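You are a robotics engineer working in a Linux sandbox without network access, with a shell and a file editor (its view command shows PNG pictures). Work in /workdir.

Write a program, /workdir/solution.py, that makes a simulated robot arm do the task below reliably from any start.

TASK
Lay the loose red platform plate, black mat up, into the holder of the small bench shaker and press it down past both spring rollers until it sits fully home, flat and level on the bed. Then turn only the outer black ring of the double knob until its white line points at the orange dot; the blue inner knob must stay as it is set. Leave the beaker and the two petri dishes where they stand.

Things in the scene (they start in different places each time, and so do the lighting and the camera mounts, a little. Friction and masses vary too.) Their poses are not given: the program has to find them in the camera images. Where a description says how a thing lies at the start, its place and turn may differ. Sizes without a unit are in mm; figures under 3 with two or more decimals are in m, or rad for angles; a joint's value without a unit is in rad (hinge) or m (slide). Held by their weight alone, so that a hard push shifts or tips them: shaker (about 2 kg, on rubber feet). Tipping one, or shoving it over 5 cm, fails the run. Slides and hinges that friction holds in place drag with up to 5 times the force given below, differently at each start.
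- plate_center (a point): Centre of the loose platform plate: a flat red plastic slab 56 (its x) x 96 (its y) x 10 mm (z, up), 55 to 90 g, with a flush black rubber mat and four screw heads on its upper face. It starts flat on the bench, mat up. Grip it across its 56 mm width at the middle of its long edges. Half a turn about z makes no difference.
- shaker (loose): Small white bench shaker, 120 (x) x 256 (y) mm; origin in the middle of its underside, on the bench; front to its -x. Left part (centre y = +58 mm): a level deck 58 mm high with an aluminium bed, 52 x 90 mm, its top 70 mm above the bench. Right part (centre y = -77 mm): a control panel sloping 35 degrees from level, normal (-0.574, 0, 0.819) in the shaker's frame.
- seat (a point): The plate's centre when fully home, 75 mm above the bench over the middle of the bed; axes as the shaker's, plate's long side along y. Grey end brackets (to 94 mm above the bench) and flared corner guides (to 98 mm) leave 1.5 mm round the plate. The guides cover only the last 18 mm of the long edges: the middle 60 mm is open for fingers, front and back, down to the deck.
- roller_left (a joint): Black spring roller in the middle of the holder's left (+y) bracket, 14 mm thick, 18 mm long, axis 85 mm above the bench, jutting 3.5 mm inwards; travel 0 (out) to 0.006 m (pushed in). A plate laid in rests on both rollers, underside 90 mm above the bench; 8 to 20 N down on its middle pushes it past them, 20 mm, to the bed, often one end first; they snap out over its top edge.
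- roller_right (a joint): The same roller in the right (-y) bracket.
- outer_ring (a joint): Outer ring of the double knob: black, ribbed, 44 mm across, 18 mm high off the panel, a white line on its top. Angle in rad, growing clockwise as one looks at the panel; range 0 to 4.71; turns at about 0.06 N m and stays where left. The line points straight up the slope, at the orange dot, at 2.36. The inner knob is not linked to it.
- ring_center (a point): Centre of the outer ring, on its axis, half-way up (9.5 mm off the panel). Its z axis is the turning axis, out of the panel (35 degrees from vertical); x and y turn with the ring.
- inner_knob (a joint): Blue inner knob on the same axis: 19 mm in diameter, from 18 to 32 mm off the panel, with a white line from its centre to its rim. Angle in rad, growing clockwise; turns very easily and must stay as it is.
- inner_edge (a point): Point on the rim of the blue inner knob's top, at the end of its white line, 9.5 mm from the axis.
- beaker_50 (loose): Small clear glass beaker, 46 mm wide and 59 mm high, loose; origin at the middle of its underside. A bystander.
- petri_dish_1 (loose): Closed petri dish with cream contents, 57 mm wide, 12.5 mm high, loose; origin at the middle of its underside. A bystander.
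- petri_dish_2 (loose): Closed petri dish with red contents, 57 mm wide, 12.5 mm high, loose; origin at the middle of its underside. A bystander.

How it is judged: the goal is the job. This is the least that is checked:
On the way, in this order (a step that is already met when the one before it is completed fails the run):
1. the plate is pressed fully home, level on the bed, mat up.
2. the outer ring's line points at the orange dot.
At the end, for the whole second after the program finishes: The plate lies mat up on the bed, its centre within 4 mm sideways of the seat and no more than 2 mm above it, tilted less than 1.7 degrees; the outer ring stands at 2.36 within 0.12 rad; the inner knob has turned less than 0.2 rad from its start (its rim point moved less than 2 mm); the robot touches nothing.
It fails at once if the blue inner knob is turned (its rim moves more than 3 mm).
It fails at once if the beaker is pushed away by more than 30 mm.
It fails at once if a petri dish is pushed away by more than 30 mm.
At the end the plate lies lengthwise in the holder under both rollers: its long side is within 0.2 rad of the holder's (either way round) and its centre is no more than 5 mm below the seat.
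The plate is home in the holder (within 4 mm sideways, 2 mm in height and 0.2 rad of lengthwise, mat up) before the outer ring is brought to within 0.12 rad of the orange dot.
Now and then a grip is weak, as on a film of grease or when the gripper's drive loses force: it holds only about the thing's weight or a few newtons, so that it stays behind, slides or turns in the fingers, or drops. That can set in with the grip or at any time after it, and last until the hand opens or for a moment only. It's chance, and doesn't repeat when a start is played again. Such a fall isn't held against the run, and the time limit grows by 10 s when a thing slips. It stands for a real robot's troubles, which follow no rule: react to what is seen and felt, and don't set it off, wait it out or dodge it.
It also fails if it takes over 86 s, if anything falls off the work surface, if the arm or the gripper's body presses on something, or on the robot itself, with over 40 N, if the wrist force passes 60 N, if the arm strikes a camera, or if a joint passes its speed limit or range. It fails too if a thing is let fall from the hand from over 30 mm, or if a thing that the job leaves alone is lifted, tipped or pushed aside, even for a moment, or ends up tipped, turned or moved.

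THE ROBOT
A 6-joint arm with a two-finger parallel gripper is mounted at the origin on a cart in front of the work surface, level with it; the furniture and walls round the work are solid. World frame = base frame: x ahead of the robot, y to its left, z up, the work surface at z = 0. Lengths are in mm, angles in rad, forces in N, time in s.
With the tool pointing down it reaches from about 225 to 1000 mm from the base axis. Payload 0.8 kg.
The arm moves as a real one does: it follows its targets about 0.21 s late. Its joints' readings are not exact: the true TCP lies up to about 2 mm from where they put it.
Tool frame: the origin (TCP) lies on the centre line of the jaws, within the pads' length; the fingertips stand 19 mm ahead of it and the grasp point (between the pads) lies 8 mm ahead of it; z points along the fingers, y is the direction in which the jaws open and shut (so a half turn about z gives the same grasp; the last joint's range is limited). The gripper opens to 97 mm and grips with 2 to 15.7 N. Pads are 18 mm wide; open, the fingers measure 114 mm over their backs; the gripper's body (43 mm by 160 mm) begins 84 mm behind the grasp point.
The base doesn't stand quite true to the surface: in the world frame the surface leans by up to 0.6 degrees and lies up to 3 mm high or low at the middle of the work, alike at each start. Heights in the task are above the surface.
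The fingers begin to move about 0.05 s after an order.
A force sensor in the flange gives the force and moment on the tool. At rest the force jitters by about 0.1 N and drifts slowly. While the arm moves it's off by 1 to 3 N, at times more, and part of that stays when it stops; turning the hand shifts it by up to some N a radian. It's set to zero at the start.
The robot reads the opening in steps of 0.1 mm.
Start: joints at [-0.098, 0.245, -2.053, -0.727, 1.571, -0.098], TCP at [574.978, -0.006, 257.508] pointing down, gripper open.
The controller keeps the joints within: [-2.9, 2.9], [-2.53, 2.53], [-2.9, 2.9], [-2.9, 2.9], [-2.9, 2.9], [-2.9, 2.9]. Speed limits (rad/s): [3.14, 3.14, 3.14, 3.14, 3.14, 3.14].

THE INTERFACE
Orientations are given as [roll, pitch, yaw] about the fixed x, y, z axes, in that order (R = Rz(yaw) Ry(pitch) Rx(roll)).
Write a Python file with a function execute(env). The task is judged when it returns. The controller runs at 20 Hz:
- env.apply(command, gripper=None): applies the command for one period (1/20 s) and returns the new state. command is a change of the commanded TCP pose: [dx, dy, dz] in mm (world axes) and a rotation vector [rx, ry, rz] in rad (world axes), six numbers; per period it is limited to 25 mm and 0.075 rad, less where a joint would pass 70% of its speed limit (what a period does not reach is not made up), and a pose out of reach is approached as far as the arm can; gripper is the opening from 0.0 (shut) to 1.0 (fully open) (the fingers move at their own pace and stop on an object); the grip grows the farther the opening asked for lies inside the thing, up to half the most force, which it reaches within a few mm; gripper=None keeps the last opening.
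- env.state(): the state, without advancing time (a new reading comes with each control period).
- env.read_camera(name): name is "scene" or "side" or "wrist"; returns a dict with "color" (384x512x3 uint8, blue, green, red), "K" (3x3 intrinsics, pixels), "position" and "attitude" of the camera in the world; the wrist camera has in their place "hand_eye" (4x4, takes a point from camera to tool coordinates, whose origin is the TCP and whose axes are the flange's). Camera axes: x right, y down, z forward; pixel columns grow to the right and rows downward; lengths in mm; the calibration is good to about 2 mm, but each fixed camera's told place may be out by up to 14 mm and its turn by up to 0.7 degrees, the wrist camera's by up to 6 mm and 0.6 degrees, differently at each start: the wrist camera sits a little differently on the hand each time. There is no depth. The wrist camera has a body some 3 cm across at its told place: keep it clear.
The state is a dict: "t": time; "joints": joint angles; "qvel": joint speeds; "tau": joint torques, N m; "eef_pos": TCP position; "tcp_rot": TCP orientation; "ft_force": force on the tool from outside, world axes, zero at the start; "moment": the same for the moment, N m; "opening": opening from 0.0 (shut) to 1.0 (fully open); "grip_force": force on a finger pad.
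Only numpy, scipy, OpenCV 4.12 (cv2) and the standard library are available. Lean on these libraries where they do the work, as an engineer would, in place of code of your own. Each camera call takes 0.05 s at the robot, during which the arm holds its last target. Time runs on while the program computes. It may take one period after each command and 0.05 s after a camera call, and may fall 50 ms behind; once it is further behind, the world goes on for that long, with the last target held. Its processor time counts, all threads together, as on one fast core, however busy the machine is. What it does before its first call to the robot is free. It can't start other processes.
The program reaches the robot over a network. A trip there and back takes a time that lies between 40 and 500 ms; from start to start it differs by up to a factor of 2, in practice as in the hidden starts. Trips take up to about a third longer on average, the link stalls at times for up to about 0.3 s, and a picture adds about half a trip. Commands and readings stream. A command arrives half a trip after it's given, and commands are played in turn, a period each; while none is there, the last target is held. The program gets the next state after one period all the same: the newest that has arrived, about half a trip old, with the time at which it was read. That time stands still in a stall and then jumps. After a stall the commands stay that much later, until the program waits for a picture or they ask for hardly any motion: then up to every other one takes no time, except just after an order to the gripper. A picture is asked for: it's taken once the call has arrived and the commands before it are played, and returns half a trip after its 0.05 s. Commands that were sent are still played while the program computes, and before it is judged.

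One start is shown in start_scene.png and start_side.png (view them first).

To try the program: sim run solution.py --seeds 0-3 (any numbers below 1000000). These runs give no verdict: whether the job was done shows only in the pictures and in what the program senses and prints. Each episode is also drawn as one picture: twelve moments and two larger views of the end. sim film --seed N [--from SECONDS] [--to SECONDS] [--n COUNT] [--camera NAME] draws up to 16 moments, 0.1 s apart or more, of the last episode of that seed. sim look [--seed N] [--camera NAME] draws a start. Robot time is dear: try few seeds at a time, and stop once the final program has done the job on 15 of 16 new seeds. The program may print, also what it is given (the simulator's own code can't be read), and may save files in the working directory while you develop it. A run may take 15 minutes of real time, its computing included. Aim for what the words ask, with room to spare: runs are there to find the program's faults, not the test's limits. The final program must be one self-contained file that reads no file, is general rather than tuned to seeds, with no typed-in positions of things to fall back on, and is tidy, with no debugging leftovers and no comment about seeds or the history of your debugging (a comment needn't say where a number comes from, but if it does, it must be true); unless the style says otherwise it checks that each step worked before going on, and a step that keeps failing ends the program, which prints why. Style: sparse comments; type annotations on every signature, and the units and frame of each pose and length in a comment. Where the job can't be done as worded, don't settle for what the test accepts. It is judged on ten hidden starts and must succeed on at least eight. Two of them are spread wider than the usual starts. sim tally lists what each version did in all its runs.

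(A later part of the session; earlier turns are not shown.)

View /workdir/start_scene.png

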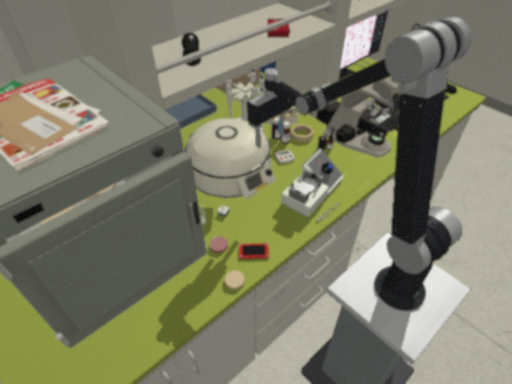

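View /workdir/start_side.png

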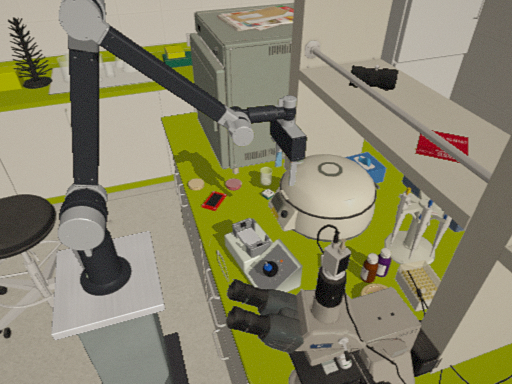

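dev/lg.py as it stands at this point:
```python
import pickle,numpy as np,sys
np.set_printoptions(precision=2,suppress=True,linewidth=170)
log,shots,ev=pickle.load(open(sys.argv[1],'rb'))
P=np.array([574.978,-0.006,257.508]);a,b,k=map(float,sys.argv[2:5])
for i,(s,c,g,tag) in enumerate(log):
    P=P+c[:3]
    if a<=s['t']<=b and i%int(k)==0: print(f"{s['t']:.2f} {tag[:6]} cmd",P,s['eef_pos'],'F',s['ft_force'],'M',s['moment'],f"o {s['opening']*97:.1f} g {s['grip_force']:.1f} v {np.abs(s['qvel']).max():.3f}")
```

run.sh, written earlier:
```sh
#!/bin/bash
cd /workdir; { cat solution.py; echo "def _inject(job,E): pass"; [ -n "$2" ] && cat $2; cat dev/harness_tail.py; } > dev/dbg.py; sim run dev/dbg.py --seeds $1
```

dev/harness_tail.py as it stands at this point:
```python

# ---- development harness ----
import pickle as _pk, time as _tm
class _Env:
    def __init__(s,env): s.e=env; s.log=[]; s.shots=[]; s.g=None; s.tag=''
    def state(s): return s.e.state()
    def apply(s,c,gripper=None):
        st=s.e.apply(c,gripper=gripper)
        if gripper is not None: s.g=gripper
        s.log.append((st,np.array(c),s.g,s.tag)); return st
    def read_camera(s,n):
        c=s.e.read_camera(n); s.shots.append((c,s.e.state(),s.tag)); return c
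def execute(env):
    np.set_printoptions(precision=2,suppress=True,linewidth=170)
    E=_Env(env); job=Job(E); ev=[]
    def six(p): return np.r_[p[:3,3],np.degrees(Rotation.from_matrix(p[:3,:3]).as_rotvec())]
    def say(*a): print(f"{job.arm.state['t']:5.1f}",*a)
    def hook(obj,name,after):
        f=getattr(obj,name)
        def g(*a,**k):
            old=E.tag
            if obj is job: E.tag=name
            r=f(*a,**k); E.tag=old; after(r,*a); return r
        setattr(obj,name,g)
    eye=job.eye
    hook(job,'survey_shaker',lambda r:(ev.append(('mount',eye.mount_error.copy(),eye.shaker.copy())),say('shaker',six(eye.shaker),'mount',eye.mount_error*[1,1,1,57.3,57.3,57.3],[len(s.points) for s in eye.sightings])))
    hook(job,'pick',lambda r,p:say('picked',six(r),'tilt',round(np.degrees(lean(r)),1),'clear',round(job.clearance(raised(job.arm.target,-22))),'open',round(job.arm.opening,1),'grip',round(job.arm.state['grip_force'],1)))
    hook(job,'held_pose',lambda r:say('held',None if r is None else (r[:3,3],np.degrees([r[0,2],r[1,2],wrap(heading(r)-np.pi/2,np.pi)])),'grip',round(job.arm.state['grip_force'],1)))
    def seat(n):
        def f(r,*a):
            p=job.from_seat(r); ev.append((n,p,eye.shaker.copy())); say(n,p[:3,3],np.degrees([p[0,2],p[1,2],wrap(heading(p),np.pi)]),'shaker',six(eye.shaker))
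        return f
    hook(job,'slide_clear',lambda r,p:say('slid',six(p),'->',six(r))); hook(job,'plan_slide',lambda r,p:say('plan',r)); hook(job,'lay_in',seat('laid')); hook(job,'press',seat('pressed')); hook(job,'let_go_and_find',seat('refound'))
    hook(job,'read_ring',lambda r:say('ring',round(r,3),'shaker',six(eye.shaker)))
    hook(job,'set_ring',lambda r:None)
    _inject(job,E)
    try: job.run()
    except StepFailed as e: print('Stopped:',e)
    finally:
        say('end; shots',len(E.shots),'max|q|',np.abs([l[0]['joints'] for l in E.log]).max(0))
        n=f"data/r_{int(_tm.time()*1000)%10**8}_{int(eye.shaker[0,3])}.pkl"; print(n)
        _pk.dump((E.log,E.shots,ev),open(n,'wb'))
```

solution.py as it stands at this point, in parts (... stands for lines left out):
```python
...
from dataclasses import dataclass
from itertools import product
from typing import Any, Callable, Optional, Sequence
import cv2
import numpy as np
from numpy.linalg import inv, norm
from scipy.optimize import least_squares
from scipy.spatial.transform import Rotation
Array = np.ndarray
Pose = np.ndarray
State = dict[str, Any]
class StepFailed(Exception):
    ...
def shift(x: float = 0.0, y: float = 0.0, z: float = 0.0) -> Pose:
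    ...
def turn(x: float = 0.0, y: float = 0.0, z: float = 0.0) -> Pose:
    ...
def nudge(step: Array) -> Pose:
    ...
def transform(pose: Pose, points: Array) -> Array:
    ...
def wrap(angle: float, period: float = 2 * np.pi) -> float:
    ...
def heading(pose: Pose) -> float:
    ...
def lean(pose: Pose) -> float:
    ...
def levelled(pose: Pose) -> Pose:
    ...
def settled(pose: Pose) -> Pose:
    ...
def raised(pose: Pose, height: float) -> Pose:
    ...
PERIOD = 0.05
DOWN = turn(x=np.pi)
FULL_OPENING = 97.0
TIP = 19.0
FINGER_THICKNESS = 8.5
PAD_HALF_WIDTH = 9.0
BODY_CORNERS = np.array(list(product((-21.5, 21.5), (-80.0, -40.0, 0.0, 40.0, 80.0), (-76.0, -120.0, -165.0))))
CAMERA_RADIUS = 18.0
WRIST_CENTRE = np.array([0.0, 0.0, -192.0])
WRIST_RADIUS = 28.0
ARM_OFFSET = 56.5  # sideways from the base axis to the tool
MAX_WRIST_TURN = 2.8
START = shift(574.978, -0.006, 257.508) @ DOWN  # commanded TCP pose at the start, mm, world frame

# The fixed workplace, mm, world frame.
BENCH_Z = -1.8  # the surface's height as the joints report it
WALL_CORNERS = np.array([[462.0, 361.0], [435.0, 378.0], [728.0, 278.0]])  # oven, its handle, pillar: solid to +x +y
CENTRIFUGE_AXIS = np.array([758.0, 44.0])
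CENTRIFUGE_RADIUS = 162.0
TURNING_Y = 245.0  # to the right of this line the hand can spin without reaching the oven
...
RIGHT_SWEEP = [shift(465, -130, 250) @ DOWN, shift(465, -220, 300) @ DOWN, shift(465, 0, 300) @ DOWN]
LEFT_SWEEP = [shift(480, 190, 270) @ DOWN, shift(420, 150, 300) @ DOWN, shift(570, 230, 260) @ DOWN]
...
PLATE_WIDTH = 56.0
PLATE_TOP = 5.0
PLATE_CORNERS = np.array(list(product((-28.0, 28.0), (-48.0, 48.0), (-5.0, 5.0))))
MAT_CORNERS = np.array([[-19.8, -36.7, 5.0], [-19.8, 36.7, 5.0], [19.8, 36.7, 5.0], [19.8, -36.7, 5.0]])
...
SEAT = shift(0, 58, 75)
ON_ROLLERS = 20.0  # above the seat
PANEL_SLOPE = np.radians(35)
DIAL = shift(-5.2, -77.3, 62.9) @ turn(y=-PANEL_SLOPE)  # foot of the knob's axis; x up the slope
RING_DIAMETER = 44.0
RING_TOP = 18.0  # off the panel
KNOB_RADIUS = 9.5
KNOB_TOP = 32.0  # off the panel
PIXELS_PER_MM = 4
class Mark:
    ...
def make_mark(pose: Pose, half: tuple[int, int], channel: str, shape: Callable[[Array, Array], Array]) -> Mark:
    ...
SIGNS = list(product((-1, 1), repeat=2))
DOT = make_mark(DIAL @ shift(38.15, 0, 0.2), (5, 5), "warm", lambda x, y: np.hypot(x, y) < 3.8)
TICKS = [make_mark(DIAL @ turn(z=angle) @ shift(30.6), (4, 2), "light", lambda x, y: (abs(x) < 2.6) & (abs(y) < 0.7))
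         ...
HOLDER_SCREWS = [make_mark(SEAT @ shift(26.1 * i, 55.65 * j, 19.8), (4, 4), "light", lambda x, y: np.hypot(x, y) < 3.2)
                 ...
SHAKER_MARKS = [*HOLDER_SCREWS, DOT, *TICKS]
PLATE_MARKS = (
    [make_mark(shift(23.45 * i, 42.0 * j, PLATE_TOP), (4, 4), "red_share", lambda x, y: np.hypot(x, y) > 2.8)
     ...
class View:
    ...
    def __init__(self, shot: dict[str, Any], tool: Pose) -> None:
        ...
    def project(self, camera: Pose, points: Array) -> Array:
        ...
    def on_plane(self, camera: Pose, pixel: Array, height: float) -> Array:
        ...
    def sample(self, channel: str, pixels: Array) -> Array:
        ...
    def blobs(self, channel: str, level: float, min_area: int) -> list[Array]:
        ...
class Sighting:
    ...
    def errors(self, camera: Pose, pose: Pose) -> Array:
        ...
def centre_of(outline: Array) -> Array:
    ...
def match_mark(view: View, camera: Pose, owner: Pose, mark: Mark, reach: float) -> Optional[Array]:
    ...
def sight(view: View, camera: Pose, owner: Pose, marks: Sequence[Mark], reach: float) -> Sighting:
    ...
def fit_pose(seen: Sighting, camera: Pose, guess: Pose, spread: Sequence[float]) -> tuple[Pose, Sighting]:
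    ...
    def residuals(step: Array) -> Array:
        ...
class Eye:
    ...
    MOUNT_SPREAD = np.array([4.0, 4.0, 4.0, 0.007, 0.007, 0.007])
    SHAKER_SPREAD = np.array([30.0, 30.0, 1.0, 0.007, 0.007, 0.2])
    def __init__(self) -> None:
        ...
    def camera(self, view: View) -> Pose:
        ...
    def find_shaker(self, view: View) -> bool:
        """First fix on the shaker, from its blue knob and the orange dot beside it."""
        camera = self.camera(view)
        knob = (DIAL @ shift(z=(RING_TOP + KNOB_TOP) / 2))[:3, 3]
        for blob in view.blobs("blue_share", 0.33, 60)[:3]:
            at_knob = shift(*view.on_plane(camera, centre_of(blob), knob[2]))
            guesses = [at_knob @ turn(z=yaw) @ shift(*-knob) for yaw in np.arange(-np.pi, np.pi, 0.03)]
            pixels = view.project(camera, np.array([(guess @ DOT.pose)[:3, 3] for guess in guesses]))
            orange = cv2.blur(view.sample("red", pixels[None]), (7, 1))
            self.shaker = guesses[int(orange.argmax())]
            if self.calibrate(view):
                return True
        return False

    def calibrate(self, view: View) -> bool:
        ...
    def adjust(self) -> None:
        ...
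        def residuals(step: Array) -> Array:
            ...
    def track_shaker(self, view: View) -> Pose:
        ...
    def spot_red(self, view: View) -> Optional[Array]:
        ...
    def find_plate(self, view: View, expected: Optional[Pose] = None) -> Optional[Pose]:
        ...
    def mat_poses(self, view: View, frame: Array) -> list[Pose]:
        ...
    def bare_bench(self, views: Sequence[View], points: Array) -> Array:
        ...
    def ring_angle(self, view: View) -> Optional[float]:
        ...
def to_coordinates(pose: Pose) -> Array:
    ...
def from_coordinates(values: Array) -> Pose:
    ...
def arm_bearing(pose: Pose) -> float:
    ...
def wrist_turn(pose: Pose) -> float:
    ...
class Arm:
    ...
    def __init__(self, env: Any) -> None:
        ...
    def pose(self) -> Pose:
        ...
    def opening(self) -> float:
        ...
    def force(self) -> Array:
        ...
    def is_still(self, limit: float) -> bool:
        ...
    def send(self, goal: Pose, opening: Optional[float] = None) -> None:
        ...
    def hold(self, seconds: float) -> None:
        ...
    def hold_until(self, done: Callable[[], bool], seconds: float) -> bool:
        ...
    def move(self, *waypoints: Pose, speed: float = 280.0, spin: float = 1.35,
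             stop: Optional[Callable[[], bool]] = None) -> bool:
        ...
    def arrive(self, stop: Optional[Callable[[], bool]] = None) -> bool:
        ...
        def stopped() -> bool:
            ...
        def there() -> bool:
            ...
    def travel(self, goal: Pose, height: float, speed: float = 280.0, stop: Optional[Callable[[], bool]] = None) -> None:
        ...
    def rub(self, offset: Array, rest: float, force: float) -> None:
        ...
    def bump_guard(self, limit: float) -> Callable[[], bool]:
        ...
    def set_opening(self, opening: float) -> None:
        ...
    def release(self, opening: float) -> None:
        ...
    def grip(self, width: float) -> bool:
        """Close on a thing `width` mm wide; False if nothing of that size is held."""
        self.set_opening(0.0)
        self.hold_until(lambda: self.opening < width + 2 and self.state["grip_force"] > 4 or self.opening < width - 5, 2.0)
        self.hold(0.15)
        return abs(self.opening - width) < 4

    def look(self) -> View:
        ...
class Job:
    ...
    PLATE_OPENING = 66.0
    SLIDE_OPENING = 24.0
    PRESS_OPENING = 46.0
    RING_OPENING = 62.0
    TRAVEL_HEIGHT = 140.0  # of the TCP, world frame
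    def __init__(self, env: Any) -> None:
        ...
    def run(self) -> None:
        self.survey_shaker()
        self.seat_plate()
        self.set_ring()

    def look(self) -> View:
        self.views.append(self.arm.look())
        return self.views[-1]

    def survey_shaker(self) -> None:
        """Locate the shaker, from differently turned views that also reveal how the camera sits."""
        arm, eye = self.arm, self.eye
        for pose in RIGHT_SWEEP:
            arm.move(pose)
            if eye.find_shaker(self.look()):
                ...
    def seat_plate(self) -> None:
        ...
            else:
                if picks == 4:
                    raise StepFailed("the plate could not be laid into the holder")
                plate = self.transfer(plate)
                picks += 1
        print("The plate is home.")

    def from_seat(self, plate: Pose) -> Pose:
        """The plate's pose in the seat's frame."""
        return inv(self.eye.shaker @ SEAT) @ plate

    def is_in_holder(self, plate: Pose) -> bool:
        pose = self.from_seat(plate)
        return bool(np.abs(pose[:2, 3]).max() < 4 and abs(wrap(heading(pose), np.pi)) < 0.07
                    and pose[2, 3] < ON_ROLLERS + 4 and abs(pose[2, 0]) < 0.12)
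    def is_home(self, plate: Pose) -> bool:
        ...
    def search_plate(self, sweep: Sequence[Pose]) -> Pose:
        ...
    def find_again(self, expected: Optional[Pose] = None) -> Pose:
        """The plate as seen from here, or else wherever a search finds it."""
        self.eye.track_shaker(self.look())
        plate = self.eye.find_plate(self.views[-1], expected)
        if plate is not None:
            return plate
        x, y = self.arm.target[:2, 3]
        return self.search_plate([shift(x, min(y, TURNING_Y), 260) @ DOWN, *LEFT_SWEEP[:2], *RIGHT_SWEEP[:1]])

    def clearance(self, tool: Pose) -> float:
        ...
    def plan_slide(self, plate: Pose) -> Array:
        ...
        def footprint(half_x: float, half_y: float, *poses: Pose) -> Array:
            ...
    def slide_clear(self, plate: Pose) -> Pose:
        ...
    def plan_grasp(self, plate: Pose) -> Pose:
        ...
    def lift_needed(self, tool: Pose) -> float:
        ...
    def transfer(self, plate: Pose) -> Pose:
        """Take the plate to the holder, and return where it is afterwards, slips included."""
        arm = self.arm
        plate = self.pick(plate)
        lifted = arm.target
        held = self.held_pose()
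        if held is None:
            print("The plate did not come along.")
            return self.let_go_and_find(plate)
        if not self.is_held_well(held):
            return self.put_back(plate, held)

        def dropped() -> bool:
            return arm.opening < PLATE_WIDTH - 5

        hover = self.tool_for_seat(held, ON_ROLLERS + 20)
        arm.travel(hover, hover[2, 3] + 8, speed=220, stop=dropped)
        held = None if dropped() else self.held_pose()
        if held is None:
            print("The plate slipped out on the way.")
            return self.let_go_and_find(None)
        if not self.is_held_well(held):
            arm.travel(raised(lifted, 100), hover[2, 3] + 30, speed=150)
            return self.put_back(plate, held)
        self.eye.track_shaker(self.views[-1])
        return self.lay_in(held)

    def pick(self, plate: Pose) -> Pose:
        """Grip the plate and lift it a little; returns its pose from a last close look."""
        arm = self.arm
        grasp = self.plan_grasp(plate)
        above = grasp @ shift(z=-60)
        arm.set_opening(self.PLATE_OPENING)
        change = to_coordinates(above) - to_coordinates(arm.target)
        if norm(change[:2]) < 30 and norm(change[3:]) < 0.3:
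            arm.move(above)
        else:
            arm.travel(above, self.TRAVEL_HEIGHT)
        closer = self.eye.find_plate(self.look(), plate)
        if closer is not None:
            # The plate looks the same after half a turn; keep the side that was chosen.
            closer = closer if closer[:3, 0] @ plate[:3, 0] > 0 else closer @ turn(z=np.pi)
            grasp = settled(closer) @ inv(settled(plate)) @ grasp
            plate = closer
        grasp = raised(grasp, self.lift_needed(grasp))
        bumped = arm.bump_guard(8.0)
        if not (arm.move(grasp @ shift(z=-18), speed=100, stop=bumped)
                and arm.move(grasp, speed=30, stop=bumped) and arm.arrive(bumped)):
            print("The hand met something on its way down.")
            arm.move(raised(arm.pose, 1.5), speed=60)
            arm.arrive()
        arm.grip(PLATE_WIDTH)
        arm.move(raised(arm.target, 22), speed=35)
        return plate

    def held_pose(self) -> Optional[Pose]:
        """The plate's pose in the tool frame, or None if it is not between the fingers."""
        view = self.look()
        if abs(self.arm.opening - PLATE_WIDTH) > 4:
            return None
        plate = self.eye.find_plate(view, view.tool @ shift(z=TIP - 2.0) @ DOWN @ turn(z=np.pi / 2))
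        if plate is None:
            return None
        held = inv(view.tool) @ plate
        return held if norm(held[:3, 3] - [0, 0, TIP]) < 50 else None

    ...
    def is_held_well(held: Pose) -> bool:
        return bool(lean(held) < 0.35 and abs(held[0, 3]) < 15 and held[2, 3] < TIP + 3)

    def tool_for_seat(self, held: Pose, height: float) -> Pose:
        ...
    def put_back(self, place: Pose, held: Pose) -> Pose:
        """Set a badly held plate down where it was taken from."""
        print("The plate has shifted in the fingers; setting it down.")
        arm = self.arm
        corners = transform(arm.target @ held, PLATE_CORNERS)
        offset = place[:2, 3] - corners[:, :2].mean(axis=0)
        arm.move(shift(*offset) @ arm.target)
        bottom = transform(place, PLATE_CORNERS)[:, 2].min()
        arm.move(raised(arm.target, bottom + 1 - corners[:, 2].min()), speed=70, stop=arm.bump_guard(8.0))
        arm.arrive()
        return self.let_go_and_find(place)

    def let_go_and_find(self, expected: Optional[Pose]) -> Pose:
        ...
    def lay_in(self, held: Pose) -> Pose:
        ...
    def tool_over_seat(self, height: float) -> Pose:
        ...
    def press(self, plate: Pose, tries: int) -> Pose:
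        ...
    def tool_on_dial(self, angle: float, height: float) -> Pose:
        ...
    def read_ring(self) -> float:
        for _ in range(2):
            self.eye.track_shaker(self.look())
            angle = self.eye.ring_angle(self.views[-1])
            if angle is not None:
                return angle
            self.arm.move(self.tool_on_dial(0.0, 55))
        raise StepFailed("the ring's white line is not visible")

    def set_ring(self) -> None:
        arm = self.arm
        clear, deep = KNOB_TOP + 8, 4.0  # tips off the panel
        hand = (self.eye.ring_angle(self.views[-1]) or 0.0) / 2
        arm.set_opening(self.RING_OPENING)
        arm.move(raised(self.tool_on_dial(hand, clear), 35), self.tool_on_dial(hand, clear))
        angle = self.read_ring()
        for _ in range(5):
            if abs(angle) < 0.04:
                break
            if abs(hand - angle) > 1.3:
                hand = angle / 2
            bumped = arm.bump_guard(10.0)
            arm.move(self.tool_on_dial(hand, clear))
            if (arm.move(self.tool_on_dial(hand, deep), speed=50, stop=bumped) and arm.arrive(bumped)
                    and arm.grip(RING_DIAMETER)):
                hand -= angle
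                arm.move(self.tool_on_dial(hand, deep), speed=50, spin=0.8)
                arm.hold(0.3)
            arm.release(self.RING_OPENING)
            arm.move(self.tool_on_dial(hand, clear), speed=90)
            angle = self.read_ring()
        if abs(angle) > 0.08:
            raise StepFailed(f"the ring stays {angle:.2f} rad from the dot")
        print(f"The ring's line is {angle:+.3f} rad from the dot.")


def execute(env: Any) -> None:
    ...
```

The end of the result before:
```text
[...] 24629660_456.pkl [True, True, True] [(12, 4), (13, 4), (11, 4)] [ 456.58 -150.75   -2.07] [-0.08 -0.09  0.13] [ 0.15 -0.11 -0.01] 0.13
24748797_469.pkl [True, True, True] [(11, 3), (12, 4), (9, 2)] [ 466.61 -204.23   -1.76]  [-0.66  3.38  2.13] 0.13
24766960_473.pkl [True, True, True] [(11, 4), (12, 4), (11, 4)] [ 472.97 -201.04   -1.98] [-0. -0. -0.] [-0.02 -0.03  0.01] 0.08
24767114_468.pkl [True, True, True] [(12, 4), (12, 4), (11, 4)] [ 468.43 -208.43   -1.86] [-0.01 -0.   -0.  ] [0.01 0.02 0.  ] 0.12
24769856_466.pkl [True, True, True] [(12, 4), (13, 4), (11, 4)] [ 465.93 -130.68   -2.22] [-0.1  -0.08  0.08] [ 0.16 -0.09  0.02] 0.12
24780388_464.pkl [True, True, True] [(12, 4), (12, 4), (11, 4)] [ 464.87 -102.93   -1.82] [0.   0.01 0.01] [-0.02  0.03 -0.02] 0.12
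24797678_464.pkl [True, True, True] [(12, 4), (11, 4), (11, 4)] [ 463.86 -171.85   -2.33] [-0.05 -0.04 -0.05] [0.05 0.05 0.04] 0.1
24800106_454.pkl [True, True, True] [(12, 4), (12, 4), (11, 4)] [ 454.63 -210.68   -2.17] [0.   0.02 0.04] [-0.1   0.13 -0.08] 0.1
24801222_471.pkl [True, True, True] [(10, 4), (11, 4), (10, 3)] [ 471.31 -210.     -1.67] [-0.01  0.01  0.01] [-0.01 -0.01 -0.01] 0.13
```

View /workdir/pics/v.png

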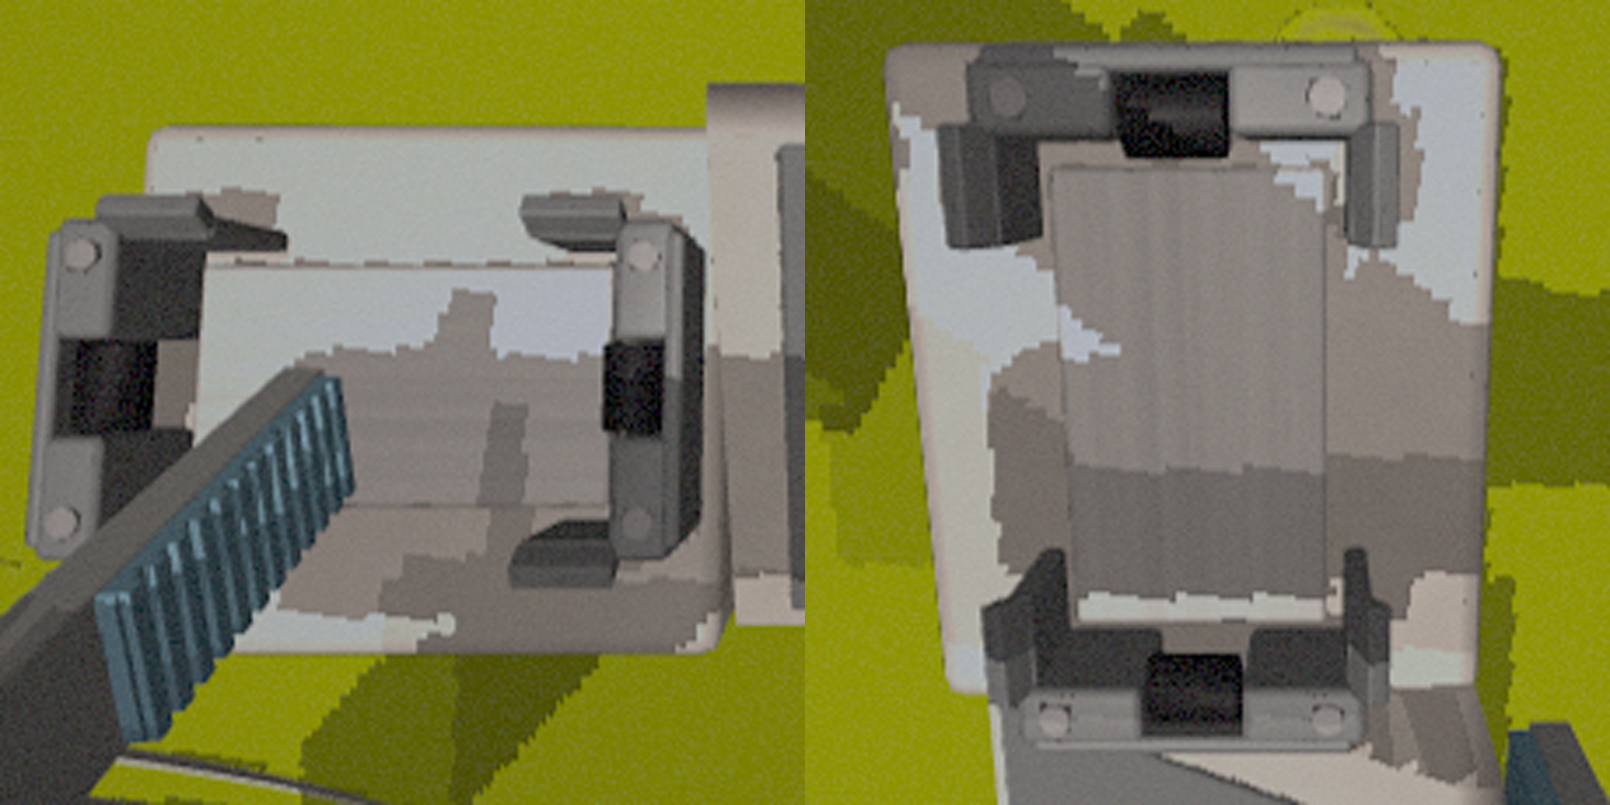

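```bash
cd /workdir; cat > dev/inj.py <<'E'
def _inject(job,E):
    """Fault chosen by the start (shaker y), so one batch covers several kinds."""
    raw=E.apply; st={'n':0,'on':False,'done':False,'ring':0}
    def apply(c,gripper=None):
        s=job.arm.state; z=job.arm.target[2,3]; y=job.arm.target[1,3]
        kind=KIND(job) if job.eye.sightings else None
        if gripper==0.0 and E.tag=='pick':
            st['n']+=1; st['on']=st['n']==1
            if st['on'] and kind=='stay': gripper=56.25/97; print('INJ stay')
        if gripper==0.0 and E.tag=='set_ring':
            st['ring']+=1
            if st['ring']==1 and kind=='stay': gripper=43.6/97; print('INJ weak ring')
        if st['on'] and not st['done'] and gripper is None:
            seat=(job.eye.shaker@SEAT)[1,3]
            fire={'mid':z>110 and y<seat+190,'edge':z>110 and y<seat+25,'hover':E.tag=='lay_in'}.get(kind,False)
            if fire: st['done']=True; st['k']=0; gripper=56.3/97; print('INJ',kind,s['t'])
        if st['done'] and st.get('k',99)<99:
            st['k']+=1
            if st['k']==12 and gripper is None: gripper=0.0 if E.g<.6 else None
        return raw(c,gripper)
    E.apply=apply
def KIND(job):
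    y=job.eye.shaker[1,3]
    return 'stay' if y>-90 else 'mid' if y>-140 else 'edge' if y>-190 else 'hover'
E
dev/run.sh 8,89,135,43 dev/inj.py | grep -v "drawn\|The ring's\|is home"
```

```text
seed 8: ran (38.8 s)
  peaks (forces smoothed over 0.04 s; joint_speed as a share of its limit): {'wrist_N': 12.71, 'joint_speed': 0.55}
  printed:
      6.0 shaker [458.84 -72.9   -2.03   0.09  -0.03   5.57] mount [ 2.01 -2.62  1.87  0.18 -0.33 -0.31] [12, 13, 11]
    INJ stay
     15.7 picked [468.94 150.06   3.13   0.22  -0.25  33.11] tilt 0.3 clear 85 open 56.2 grip 0.4
     16.4 held (array([-0.31, -0.05, 16.29]), array([ 0.12,  0.29, -0.01])) grip 0.4
     18.8 held (array([-0.3 , -0.05, 16.22]), array([ 0.11,  0.39, -0.02])) grip 0.4
     23.6 laid [ 0.55  0.12 20.04] [-0.15 -0.57 -0.21] shaker [458.33 -73.18  -2.61   0.12  -0.04   5.64]
     29.8 pressed [-1.3   0.05 -0.17] [-0.1  -0.42 -0.24] shaker [458.28 -73.15  -2.11   0.18  -0.05   5.53]
     32.0 ring 0.721 shaker [459.33 -72.78  -1.98   0.19  -0.05   5.45]
    INJ weak ring
     37.4 ring 0.008 shaker [459.22 -72.53  -1.56   0.19  -0.05   5.48]
     37.4 end; shots 12 max|q| [0.64 0.9  2.67 2.42 1.97 1.89]
    data/r_24939692_459.pkl
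seed 89: ran (46.22 s, 0.05 s of it while the program computed)
  peaks (forces smoothed over 0.04 s; joint_speed as a share of its limit): {'wrist_N': 12.6, 'joint_speed': 0.58}
  printed:
      5.8 shaker [ 464.78 -102.94   -1.77    0.33   -0.04  -10.11] mount [-0.32 -5.03  1.65  0.55 -0.19 -0.23] [12, 12, 11]
     14.0 picked [381.37 310.09   5.24   0.54   0.37  15.85] tilt 0.7 clear 27 open 56.1 grip 7.8
     14.7 held (array([-0.23, -0.29, 17.74]), array([10.87,  0.19,  0.01])) grip 7.8
    INJ mid 16.0917
    The plate slipped out on the way.
     18.6 refound [-60.78 121.12 -70.22] [ 0.42  0.02 -4.04] shaker [ 464.38 -103.74   -1.77    0.34   -0.04  -10.12]
     23.5 picked [435.36  83.34   3.47   0.51  -0.78 165.81] tilt 0.6 clear 81 open 56.2 grip 7.8
     24.2 held (array([-0.35, -0.3 , 16.45]), array([-0.41,  0.31, -0.11])) grip 7.8
     26.4 held (array([-0.32, -0.28, 16.39]), array([-0.47,  0.33, -0.1 ])) grip 7.9
     31.1 laid [ 0.39 -0.48 19.67] [-0.15  0.62 -0.03] shaker [ 464.64 -103.1    -2.15    0.35   -0.05  -10.23]
     37.4 pressed [-1.32 -0.11  0.2 ] [-0.17 -0.01  0.  ] shaker [ 464.52 -103.16   -1.91    0.34   -0.06  -10.18]
     39.5 ring 0.868 shaker [ 464.72 -103.1    -2.05    0.34   -0.06  -10.04]
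     44.8 ring 0.013 shaker [ 464.96 -102.48   -1.7     0.33   -0.06  -10.07]
     44.8 end; shots 16 max|q| [0.64 0.95 2.69 2.56 1.83 1.69]
    data/r_24944074_464.pkl
seed 135: ran (35.62 s, 0.05 s of it while the program computed)
  peaks (forces smoothed over 0.04 s; joint_speed as a share of its limit): {'wrist_N': 13.15, 'joint_speed': 0.6}
  printed:
      5.5 shaker [ 463.89 -171.89   -2.28    0.07    0.09    9.83] mount [ 1.27 -0.53 -5.46  0.25  0.04  0.02] [12, 12, 11]
     13.4 picked [443.13 239.81   4.52   0.27  -0.22  45.07] tilt 0.3 clear 49 open 56.2 grip 7.8
     14.1 held (array([-0.16,  0.04, 16.69]), array([ 0.2 ,  0.33, -0.07])) grip 7.8
    INJ edge 16.25
     17.3 held None grip 0.0
    The plate slipped out on the way.
     19.1 refound [ 0.27 -1.3   8.91] [ -0.27 -10.86   0.64] shaker [ 464.08 -172.87   -1.92    0.07    0.09    9.78]
     26.3 pressed [-0.2   0.03  0.19] [-0.1  -0.47  0.17] shaker [ 463.77 -172.17   -2.18    0.1     0.08    9.82]
     28.4 ring 1.071 shaker [ 463.88 -171.81   -2.17    0.09    0.08    9.77]
     34.2 ring 0.009 shaker [ 463.97 -171.75   -2.      0.1     0.08    9.72]
     34.2 end; shots 12 max|q| [0.82 0.8  2.52 2.07 2.07 2.17]
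    data/r_24936909_463.pkl
seed 43: ran (39.46 s)
  peaks (forces smoothed over 0.04 s; joint_speed as a share of its limit): {'wrist_N': 16.53, 'joint_speed': 0.56}
  printed:
      5.7 shaker [ 466.84 -204.     -1.91    0.51   -0.34    6.44] mount [-0.59  3.34  2.24  0.1  -0.26 -0.12] [11, 12, 10]
     13.5 picked [389.08 227.49   5.01  -0.04  -0.34  44.02] tilt 0.3 clear 62 open 56.1 grip 7.8
     14.3 held (array([-0.31, -0.68, 16.51]), array([-0.09,  0.26, -0.01])) grip 7.8
     17.7 held (array([-0.31, -0.69, 16.49]), array([-0.07,  0.23, -0.01])) grip 7.8
    INJ hover 17.6667
     23.6 laid [ 1.21 -1.4  12.49] [ 0.37  9.51 -0.04] shaker [ 466.64 -204.24   -1.77    0.49   -0.35    6.41]
     30.1 pressed [ 0.74  0.21 -0.46] [-0.06 -0.16 -0.95] shaker [ 466.52 -204.58   -1.55    0.45   -0.36    6.39]
     32.3 ring 1.062 shaker [ 466.58 -204.03   -1.79    0.46   -0.36    6.38]
     38.1 ring 0.02 shaker [ 467.46 -203.68   -1.56    0.46   -0.35    6.33]
     38.1 end; shots 11 max|q| [0.87 0.8  2.52 2.05 2.08 2.17]
    data/r_24941177_467.pkl
4 run
```

```bash
cd /workdir; python3 - <<'E'
s=open('solution.py').read()
def rep(a,b,n=1):
    global s
    assert s.count(a)>=1,a
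    s=s.replace(a,b)
def between(a,b,new):
    global s
    i=s.index(a);j=s.index(b,i);s=s[:i]+new+s[j:]
rep('''            if abs(hand - angle) > 1.3:
                hand = angle / 2
            bumped = arm.bump_guard(10.0)
            arm.move(self.tool_on_dial(hand, clear))
''','''            hand = angle / 2
            arm.move(self.tool_on_dial(hand, clear))
            arm.arrive()
            bumped = arm.bump_guard(10.0)
''')
rep('''        plate = self.pick(plate)
        lifted = arm.target
        held = self.held_pose()
''','''        plate, held = self.pick(plate)
        lifted = arm.target
        held = self.held_pose(held)
''')
rep('''        if not self.is_held_well(held):
            return self.put_back''','''        if not self.is_held_well(held) or arm.state["grip_force"] < FIRM_GRIP:
            return self.put_back''')
rep("else self.held_pose()","else self.held_pose(held)")
rep('''    def pick(self, plate: Pose) -> Pose:
        """Grip the plate and lift it a little; returns its pose from a last close look."""''','''    def pick(self, plate: Pose) -> tuple[Pose, Pose]:
        """Grip the plate and lift it a little. Returns where it lay, in the world and in the tool frame."""''')
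rep('''        arm.grip(PLATE_WIDTH)
        arm.move(raised(arm.target, 22), speed=35)
        return plate
''','''        arm.grip(PLATE_WIDTH)
        held = inv(arm.pose) @ plate
        arm.move(raised(arm.target, 22), speed=35)
        return plate, held
''')
rep("def held_pose(self) ->","def held_pose(self, expected: Pose) ->")
rep("view.tool @ shift(z=TIP - 2.0) @ DOWN @ turn(z=np.pi / 2)","view.tool @ expected")
rep('self.state["grip_force"] > 4 or','self.state["grip_force"] > FIRM_GRIP or')
rep("MAX_WRIST_TURN = 2.8\n","MAX_WRIST_TURN = 2.8\nFIRM_GRIP = 3.0\n")
rep("The plate has shifted in the fingers; setting it down.","The grip on the plate is poor; setting it down.")
open('solution.py','w').write(s)
h=open('dev/harness_tail.py').read()
h=h.replace("lambda r,p:say('picked',six(r),'tilt',round(np.degrees(lean(r)),1)","lambda r,p:say('picked',six(r[0]),'tilt',round(np.degrees(lean(r[0])),1)").replace("hook(job,'held_pose',lambda r:","hook(job,'held_pose',lambda r,e:")
open('dev/harness_tail.py','w').write(h)
E
cat > dev/stress.py <<'E'
import sys,pickle,glob,time; sys.path.insert(0,'.')
from solution import *
np.set_printoptions(precision=2,suppress=True,linewidth=170)
def tool(s):
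    p=shift(*s['eef_pos']);p[:3,:3]=Rotation.from_euler('xyz',s['tcp_rot']).as_matrix();return p
rng=np.random.default_rng(0)
D={'none':lambda i:i,'dim':lambda i:i*.55+rng.normal(0,2,i.shape),'haze':lambda i:i*.8+35,'bright':lambda i:i*1.7,'blur':lambda i:cv2.GaussianBlur(i,(0,0),1.0)+rng.normal(0,3,i.shape),'warm':lambda i:i*[.8,1,1.15],'cold':lambda i:i*[1.2,1,.85]}
runs=[pickle.load(open(f,'rb')) for f in sorted(glob.glob('data/r_*'))[5:]]
ref={}
for name,fn in D.items():
    bad=[];err={'s':[],'p':[],'r':[]}
    for k,(log,shots,ev) in enumerate(runs):
        V=[(View({**c,'color':np.clip(fn(c['color'].astype('f4')),0,255).astype('u1')},tool(s)),t) for i,(c,s,t) in enumerate(shots) if not(i+1<len(shots) and norm(shots[i+1][1]['eef_pos']-s['eef_pos'])<3 and shots[i+1][1]['t']-s['t']<1.2)]
        e=Eye()
        if not(e.find_shaker(V[0][0]) and e.calibrate(V[1][0]) and e.calibrate(V[2][0])): bad.append((k,'survey')); continue
        def rec(kind,i,val):
            if name=='none': ref[k,i]=val
            r=ref.get((k,i))
            if val is None and r is not None: bad.append((k,V[i][1]))
            elif r is not None: err[kind].append(np.abs(val-r).max())
        rec('s',0,(e.shaker@SEAT)[:3,3])
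        for i,(v,t) in enumerate(V[3:],3):
            if t=='read_ring': e.track_shaker(v); rec('r',i,e.ring_angle(v))
            elif t!='survey_shaker':
                p=e.find_plate(v); rec('p',i,None if p is None else p[:3,3])
                if name=='none' and p is None: bad.append((k,t,'ref'))
    print(name,len(bad),bad[:12],{k:(len(v),round(float(np.max(v)),3)) for k,v in err.items() if v})
E
python3 dev/stress.py
```

```text
none 3 [(1, '', 'ref'), (2, '', 'ref'), (12, 'held_pose', 'ref')] {'s': (16, 0.0), 'p': (96, 0.0), 'r': (30, 0.0)}
dim 0 [] {'s': (16, 0.038), 'p': (96, 0.33), 'r': (30, 0.001)}
haze 6 [(0, 'survey'), (2, 'survey'), (4, 'survey'), (10, 'survey'), (13, 'survey'), (14, 'survey')] {'s': (10, 0.077), 'p': (64, 0.079), 'r': (20, 0.002)}
bright 0 [] {'s': (16, 0.121), 'p': (96, 0.834), 'r': (30, 0.005)}
blur 0 [] {'s': (16, 0.285), 'p': (96, 1.409), 'r': (30, 0.006)}
warm 2 [(10, 'survey'), (13, 'survey')] {'s': (14, 0.008), 'p': (84, 0.198), 'r': (26, 0.0)}
cold 0 [] {'s': (16, 0.046), 'p': (96, 0.251), 'r': (30, 0.002)}
```

```bash
cd /workdir; python3 - <<'E'
s=open('solution.py').read()
a='''        for blob in view.blobs("blue_share", 0.33, 60)[:3]:
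'''
assert a in s
s=s.replace(a,'''        bluest = cv2.blur(view.channels["blue_share"], (7, 7)).max()
        for blob in (blob for share in (0.65, 0.4) for blob in view.blobs("blue_share", share * bluest, 60)[:3]):
''')
open('solution.py','w').write(s)
E
python3 dev/stress.py
cat > dev/inj.py <<'E'
def _inject(job,E):
    raw=E.apply; st={'n':0,'on':False,'done':False,'ring':0}
    def apply(c,gripper=None):
        s=job.arm.state; z=job.arm.target[2,3]; y=s['eef_pos'][1]
        kind=KIND(job) if job.eye.sightings else None
        if gripper==0.0 and E.tag=='pick':
            st['n']+=1; st['on']=st['n']==1
            if st['on'] and kind=='stay': gripper=57/97; print('INJ stay')
            if st['n']==2 and kind=='stay': gripper=56.2/97; print('INJ weak')
        if gripper==0.0 and E.tag=='set_ring':
            st['ring']+=1
            if st['ring']==1 and kind=='stay': gripper=43.95/97; print('INJ weak ring')
        if st['on'] and not st['done'] and gripper is None and kind!='stay':
            seat=(job.eye.shaker@SEAT)[1,3]
            if z>110 and y<seat+kind: st['done']=True; st['k']=0; gripper=56.5/97; print('INJ',kind,s['t'])
        if st['done']:
            st['k']+=1
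            if st['k']==8 and gripper is None and E.g<.6: gripper=0.0
        return raw(c,gripper)
    E.apply=apply
def KIND(job):
    y=job.eye.shaker[1,3]
    return 'stay' if y>-90 else 130 if y>-140 else 100 if y>-190 else 75
E
dev/run.sh 8,89,135,43 dev/inj.py | grep -v "drawn\|The ring's\|is home"
```

```text
none 3 [(1, '', 'ref'), (2, '', 'ref'), (12, 'held_pose', 'ref')] {'s': (16, 0.0), 'p': (96, 0.0), 'r': (30, 0.0)}
dim 0 [] {'s': (16, 0.041), 'p': (96, 0.33), 'r': (30, 0.002)}
haze 0 [] {'s': (16, 0.09), 'p': (96, 0.384), 'r': (30, 0.003)}
bright 0 [] {'s': (16, 0.124), 'p': (96, 0.834), 'r': (30, 0.005)}
blur 0 [] {'s': (16, 0.283), 'p': (96, 1.411), 'r': (30, 0.006)}
warm 0 [] {'s': (16, 0.009), 'p': (96, 0.197), 'r': (30, 0.0)}
cold 0 [] {'s': (16, 0.046), 'p': (96, 0.251), 'r': (30, 0.001)}
seed 8: ran (57.36 s, 0.11 s of it while the program computed)
  peaks (forces smoothed over 0.04 s; joint_speed as a share of its limit): {'wrist_N': 13.08, 'joint_speed': 0.55}
  printed:
      6.0 shaker [458.79 -72.88  -1.98   0.11   0.     5.56] mount [ 2.25 -2.71  1.94  0.16 -0.38 -0.31] [12, 13, 11]
    INJ stay
     15.7 picked [468.84 150.     3.01   0.27  -0.39  33.09] tilt 0.5 clear 86 open 57.0 grip 0.0
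     16.5 held (array([-0.65,  0.46, 38.54]), array([ 0.22,  0.31, -0.02])) grip 0.0
    The grip on the plate is poor; setting it down.
     19.1 refound [ 33.32 163.84 -69.67] [-0.22 -0.12 27.6 ] shaker [456.91 -73.68  -2.02   0.11  -0.     5.49]
    INJ weak
     25.3 picked [467.63 150.05   3.01   0.14  -0.09  33.09] tilt 0.2 clear 87 open 56.2 grip 1.5
     26.1 held (array([ 0.31,  0.05, 16.4 ]), array([0.19, 0.3 , 0.06])) grip 1.5
    The grip on the plate is poor; setting it down.
     29.4 refound [ 32.28 163.89 -69.53] [-0.18 -0.07 27.57] shaker [456.91 -73.68  -2.02   0.11  -0.     5.49]
     33.6 picked [467.75 150.27   3.41   0.18  -0.24  33.07] tilt 0.3 clear 87 open 55.9 grip 7.8
     34.4 held (array([-0.32,  0.04, 20.7 ]), array([ 0.1 ,  0.46, -0.01])) grip 7.8
     36.8 held (array([-0.35, -0.01, 20.71]), array([0.13, 0.55, 0.02])) grip 7.8
     41.8 laid [ 0.3  -0.77 19.75] [-0.09  0.77 -0.11] shaker [458.37 -73.07  -2.46   0.16  -0.01   5.59]
     47.9 pressed [-0.9  -0.15 -0.18] [ 0.2  -0.35  0.56] shaker [458.23 -73.19  -2.2    0.22  -0.01   5.51]
     50.1 ring 0.721 shaker [459.31 -72.83  -1.96   0.22  -0.02   5.46]
    INJ weak ring
     55.9 ring 0.009 shaker [459.14 -72.59  -1.58   0.22  -0.02   5.5 ]
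     55.9 end; shots 18 max|q| [0.64 0.9  2.67 2.42 1.97 1.89]
    data/r_25151722_459.pkl
seed 89: ran (37.98 s)
  peaks (forces smoothed over 0.04 s; joint_speed as a share of its limit): {'wrist_N': 12.67, 'joint_speed': 0.58}
  printed:
      5.8 shaker [ 464.77 -102.94   -1.76    0.34   -0.03  -10.11] mount [-0.32 -5.03  1.65  0.55 -0.19 -0.23] [12, 12, 11]
     14.0 picked [381.37 310.08   5.25   0.53   0.36  15.85] tilt 0.6 clear 27 open 56.1 grip 7.8
     14.7 held (array([-0.24, -0.29, 17.77]), array([10.9 ,  0.22,  0.03])) grip 7.8
    INJ 130 16.7417
     18.0 held (array([-0.23, -0.28, 17.76]), array([10.87,  0.22,  0.02])) grip 7.8
     22.7 laid [-0.47 -0.91 19.24] [ 0.04  1.61 -0.75] shaker [ 464.69 -102.86   -1.84    0.33   -0.04  -10.23]
     29.1 pressed [-1.36 -0.17  0.11] [-0.09 -0.   -0.02] shaker [ 464.5  -103.19   -1.8     0.32   -0.04  -10.16]
     31.3 ring 0.867 shaker [ 464.68 -103.18   -2.05    0.32   -0.05  -10.04]
     36.6 ring 0.016 shaker [ 464.97 -102.5    -1.74    0.31   -0.04  -10.09]
     36.6 end; shots 13 max|q| [0.64 0.95 2.69 2.56 1.83 1.7 ]
    data/r_25139812_464.pkl
seed 135: ran (37.23 s, 0.1 s of it while the program computed)
  peaks (forces smoothed over 0.04 s; joint_speed as a share of its limit): {'wrist_N': 12.34, 'joint_speed': 0.6}
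  printed:
      5.5 shaker [ 463.84 -171.9    -2.27    0.06    0.11    9.83] mount [ 1.24 -0.55 -5.46  0.24  0.04  0.02] [12, 12, 11]
     13.4 picked [443.19 239.76   4.76   0.04  -0.24  45.05] tilt 0.2 clear 49 open 56.1 grip 7.8
     14.1 held (array([-0.22,  0.02, 16.94]), array([ 0.25,  0.3 , -0.07])) grip 7.8
    INJ 100 16.2833
     17.3 held (array([-0.21,  0.02, 16.9 ]), array([ 0.23,  0.29, -0.08])) grip 7.8
     22.1 laid [ 0.3  -0.68 19.79] [-0.04  0.21  0.01] shaker [ 463.81 -172.12   -2.35    0.11    0.1     9.89]
     28.1 pressed [-0.39  0.1   0.06] [-0.12 -0.39 -0.16] shaker [ 463.74 -172.17   -2.19    0.14    0.09    9.8 ]
     30.3 ring 1.074 shaker [ 463.85 -171.75   -2.16    0.13    0.09    9.76]
     35.8 ring 0.009 shaker [ 463.92 -171.69   -1.97    0.13    0.09    9.73]
     35.8 end; shots 12 max|q| [0.82 0.8  2.52 2.07 2.07 2.17]
    data/r_25139106_463.pkl
seed 43: ran (39.13 s, 0.12 s of it while the program computed)
  peaks (forces smoothed over 0.04 s; joint_speed as a share of its limit): {'wrist_N': 13.93, 'joint_speed': 0.56}
  printed:
      5.8 shaker [ 466.56 -204.14   -1.76    0.48   -0.17    6.42] mount [-0.52  2.91  2.16 -0.   -0.25 -0.08] [11, 12, 11]
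     13.6 picked [389.07 227.39   4.97   0.12  -0.26  44.  ] tilt 0.3 clear 63 open 56.1 grip 7.8
     14.4 held (array([-0.21, -0.62, 16.45]), array([ 0.04,  0.31, -0.  ])) grip 7.8
    INJ 75 16.9083
     17.9 held (array([-0.2 , -0.62, 16.4 ]), array([-0.  ,  0.34,  0.01])) grip 7.8
     22.8 laid [ 0.44 -0.72 19.04] [-0.08  1.3   0.02] shaker [ 466.35 -204.65   -1.7     0.45   -0.19    6.36]
     29.7 pressed [ 0.46  0.09 -0.44] [-0.15 -0.21 -1.15] shaker [ 466.36 -204.76   -1.56    0.43   -0.2     6.38]
     31.9 ring 1.064 shaker [ 466.51 -204.12   -1.65    0.43   -0.2     6.38]
     37.7 ring 0.014 shaker [ 467.33 -203.92   -1.41    0.43   -0.2     6.3 ]
     37.7 end; shots 11 max|q| [0.87 0.8  2.52 2.04 2.08 2.17]
    data/r_25141165_467.pkl
4 run
```

```bash
cd /workdir; python3 dev/lg.py data/r_25151722_459.pkl 32 34.4 2 | cut -c1-150; python3 - <<'E'
s=open('solution.py').read()
def rep(a,b,n=1):
    global s
    assert s.count(a)>=1,a
    s=s.replace(a,b)
rep('''        self.eye.track_shaker(self.look())
        plate = self.eye.find_plate(self.views[-1], expected)
''','''        view = self.look()
        if norm(self.from_seat(view.tool)[:2, 3]) < 60:
            self.eye.track_shaker(view)
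        plate = self.eye.find_plate(view, expected)
''')
rep('''    def from_seat(self, plate: Pose) -> Pose:
        """The plate's pose in the seat's frame."""
        return inv(self.eye.shaker @ SEAT) @ plate''','''    def from_seat(self, pose: Pose) -> Pose:
        """A world pose in the seat's frame."""
        return inv(self.eye.shaker @ SEAT) @ pose''')
rep('''        if not self.is_held_well(held) or arm.state["grip_force"] < FIRM_GRIP:''','''        if not self.is_held_squarely(held) or held[2, 3] > TIP + 1 or arm.state["grip_force"] < FIRM_GRIP:''')
rep("is_held_well","is_held_squarely")
rep("abs(held[0, 3]) < 15 and held[2, 3] < TIP + 3)","abs(held[0, 3]) < 15)")
open('solution.py','w').write(s)
E
sed -i "s/gripper=56.5\/97/gripper=57.5\/97/" dev/inj.py; dev/run.sh 89,135,43 dev/inj.py | grep -v "The ring's\|is home"
```

```text
32.00 pick cmd [467.75 150.27  20.41] [467.38 150.49  25.74] F [-1.84  5.72 -0.44] M [-0.01 -0.01  0.04] o 65.9 g 0.0 v 0.088
32.09 pick cmd [467.75 150.27  20.41] [467.57 150.52  23.25] F [-2.63  5.65  0.13] M [ 0.02 -0.01  0.05] o 65.9 g 0.0 v 0.069
32.20 pick cmd [467.75 150.27  20.41] [467.5  150.51  21.36] F [-2.49  5.16  0.09] M [ 0.01 -0.    0.03] o 65.9 g 0.0 v 0.032
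32.30 pick cmd [467.75 150.27  20.41] [467.67 150.24  20.76] F [-2.36  5.32  0.21] M [-0.   -0.01  0.04] o 65.9 g 0.0 v 0.014
32.40 pick cmd [467.75 150.27  20.41] [467.81 150.12  20.62] F [-2.53  5.43  0.29] M [-0.    0.    0.05] o 65.9 g 0.0 v 0.006
32.50 pick cmd [467.75 150.27  20.41] [467.85 150.11  20.58] F [-2.73  5.16  0.14] M [-0.01  0.    0.05] o 65.9 g 0.0 v 0.002
32.60 pick cmd [467.75 150.27  20.41] [467.85 150.11  20.53] F [-2.73  5.21  0.13] M [ 0.01 -0.01  0.04] o 56.8 g 0.0 v 0.002
32.69 pick cmd [467.75 150.27  20.41] [467.84 150.11  20.52] F [-2.93  5.55  0.51] M [0.02 0.03 0.04] o 56.2 g 7.8 v 0.001
32.79 pick cmd [467.75 150.27  20.41] [467.84 150.12  20.52] F [-3.19  5.39  0.8 ] M [0.01 0.03 0.04] o 56.2 g 7.8 v 0.001
32.90 pick cmd [467.75 150.27  21.49] [467.85 150.12  20.52] F [-3.16  5.21  0.63] M [0.   0.04 0.06] o 56.2 g 7.8 v 0.001
33.00 pick cmd [467.75 150.27  24.64] [467.84 150.11  20.52] F [-2.93  5.5   0.44] M [-0.01  0.04  0.05] o 56.2 g 7.8 v 0.001
33.10 pick cmd [467.75 150.27  28.03] [467.84 150.11  20.52] F [-2.92  5.4   0.37] M [-0.01  0.04  0.06] o 56.2 g 7.8 v 0.001
33.19 pick cmd [467.75 150.27  31.41] [467.85 150.11  20.52] F [-2.91  5.49  0.5 ] M [0.01 0.04 0.07] o 56.2 g 7.8 v 0.001
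33.29 pick cmd [467.75 150.27  34.8 ] [466.95 149.93  20.17] F [-3.06  5.21 -0.74] M [ 0.01 -0.02  0.05] o 56.2 g 5.1 v 0.100
33.40 pick cmd [467.75 150.27  38.18] [467.23 149.98  23.39] F [-2.5   6.03 -0.72] M [-0.02  0.03  0.03] o 56.1 g 5.0 v 0.117
33.50 pick cmd [467.75 150.27  41.33] [468.13 150.17  28.04] F [-2.67  5.22 -1.57] M [ 0.   -0.    0.03] o 55.9 g 7.8 v 0.124
33.60 pick cmd [467.75 150.27  42.41] [468.87 150.31  32.51] F [-2.37  5.7  -0.49] M [0.   0.01 0.05] o 55.9 g 7.8 v 0.115
33.70 held_p cmd [467.75 150.27  42.41] [469.35 150.41  36.51] F [-2.71  5.02 -0.92] M [-0.02 -0.02  0.07] o 55.9 g 7.8 v 0.106
33.80 held_p cmd [467.75 150.27  42.41] [469.71 150.48  39.92] F [-2.5   5.14 -0.92] M [0.01 0.   0.03] o 55.9 g 7.8 v 0.079
33.90 held_p cmd [467.75 150.27  42.41] [469.9  150.52  41.97] F [-1.93  5.49 -0.63] M [ 0.   -0.    0.04] o 55.9 g 7.8 v 0.037
33.99 held_p cmd [467.75 150.27  42.41] [469.86 150.5   42.65] F [-1.81  4.89 -0.4 ] M [ 0.02 -0.03  0.04] o 55.9 g 7.8 v 0.014
34.10 held_p cmd [467.75 150.27  42.41] [468.73 150.29  42.48] F [-2.52  5.14 -1.12] M [-0.    0.02  0.04] o 55.9 g 7.8 v 0.013
seed 89: ran (34.33 s)
  peaks (forces smoothed over 0.04 s; joint_speed as a share of its limit): {'wrist_N': 1.23, 'joint_speed': 0.58}
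  printed:
      5.8 shaker [ 464.77 -102.94   -1.76    0.34   -0.03  -10.11] mount [-0.32 -5.03  1.65  0.55 -0.19 -0.23] [12, 12, 11]
     14.0 picked [381.37 310.08   5.25   0.53   0.36  15.85] tilt 0.6 clear 27 open 56.1 grip 7.9
     14.7 held (array([-0.78, -0.3 , 19.23]), array([13.04,  0.16, -0.18])) grip 7.9
    INJ 130 16.7417
     18.0 held None grip 0.0
    The plate slipped out on the way.
    Stopped: the plate is nowhere to be seen with its mat up
     33.0 end; shots 18 max|q| [0.48 0.72 2.62 1.84 1.8  1.71]
    data/r_25213983_464.pkl
seed 135: ran (46.14 s)
  peaks (forces smoothed over 0.04 s; joint_speed as a share of its limit): {'wrist_N': 12.34, 'joint_speed': 0.6}
  printed:
      5.5 shaker [ 463.84 -171.9    -2.27    0.06    0.11    9.83] mount [ 1.24 -0.55 -5.46  0.24  0.04  0.02] [12, 12, 11]
     13.4 picked [443.19 239.76   4.76   0.04  -0.24  45.05] tilt 0.2 clear 49 open 56.1 grip 7.8
     14.1 held (array([-0.22,  0.02, 16.94]), array([ 0.25,  0.3 , -0.07])) grip 7.8
    INJ 100 16.2833
     17.3 held None grip 0.0
    The plate slipped out on the way.
     19.2 refound [-0.16 18.68 14.83] [ -0.51 -17.21  -1.18] shaker [ 463.98 -172.93   -2.16    0.06    0.1     9.88]
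     23.7 picked [450.5  -97.4   86.92  17.87   1.68   8.65] tilt 17.9 clear 103 open 56.1 grip 7.8
     24.4 held (array([-0.35,  0.04, 16.95]), array([-0.02,  0.13, -0.08])) grip 7.8
     26.0 held (array([-0.34,  0.04, 16.88]), array([-0.09,  0.11, -0.07])) grip 7.8
     30.9 laid [ 0.16 -0.11 19.84] [-0.07 -0.55  0.07] shaker [ 463.84 -172.13   -2.29    0.11    0.09    9.89]
     37.1 pressed [-0.77  0.05  0.23] [-0.14 -0.35 -0.07] shaker [ 463.73 -172.15   -2.21    0.13    0.08    9.82]
     39.2 ring 1.072 shaker [ 463.85 -171.77   -2.12    0.12    0.08    9.76]
     44.8 ring 0.009 shaker [ 463.97 -171.71   -1.95    0.13    0.08    9.71]
     44.8 end; shots 16 max|q| [0.83 0.8  2.52 2.07 2.07 2.17]
    data/r_25220677_463.pkl
seed 43: ran (37.28 s, 0.05 s of it while the program computed)
  peaks (forces smoothed over 0.04 s; joint_speed as a share of its limit): {'wrist_N': 23.96, 'joint_speed': 0.56}
  printed:
      5.7 shaker [ 466.76 -204.17   -1.85    0.46   -0.27    6.44] mount [-0.58  3.29  2.17  0.08 -0.24 -0.1 ] [11, 12, 10]
     13.5 picked [389.06 227.43   5.01  -0.05  -0.31  44.01] tilt 0.3 clear 63 open 56.1 grip 7.8
     14.3 held (array([-0.23, -0.61, 16.26]), array([-0.15,  0.36,  0.11])) grip 7.8
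    INJ 75 16.8
     17.8 held None grip 0.0
    The plate slipped out on the way.
     19.8 refound [-0.22  3.9  11.56] [  0.28 -13.85   1.77] shaker [ 467.34 -205.78   -1.16    0.46   -0.26    6.3 ]
     27.9 pressed [ 0.39  0.1  -0.42] [-0.25 -0.04 -0.07] shaker [ 466.46 -204.67   -1.45    0.43   -0.28    6.38]
     30.1 ring 1.065 shaker [ 466.53 -204.14   -1.69    0.43   -0.28    6.38]
     35.9 ring 0.019 shaker [ 467.36 -203.85   -1.48    0.43   -0.27    6.32]
     35.9 end; shots 11 max|q| [0.87 0.8  2.52 2.05 2.08 2.17]
    data/r_25215655_467.pkl
seed 43 drawn, picture: /workdir/pics/film_32_43.png
seed 89 drawn, picture: /workdir/pics/film_32_89.png
seed 135 drawn, picture: /workdir/pics/film_32_135.png
3 run
```

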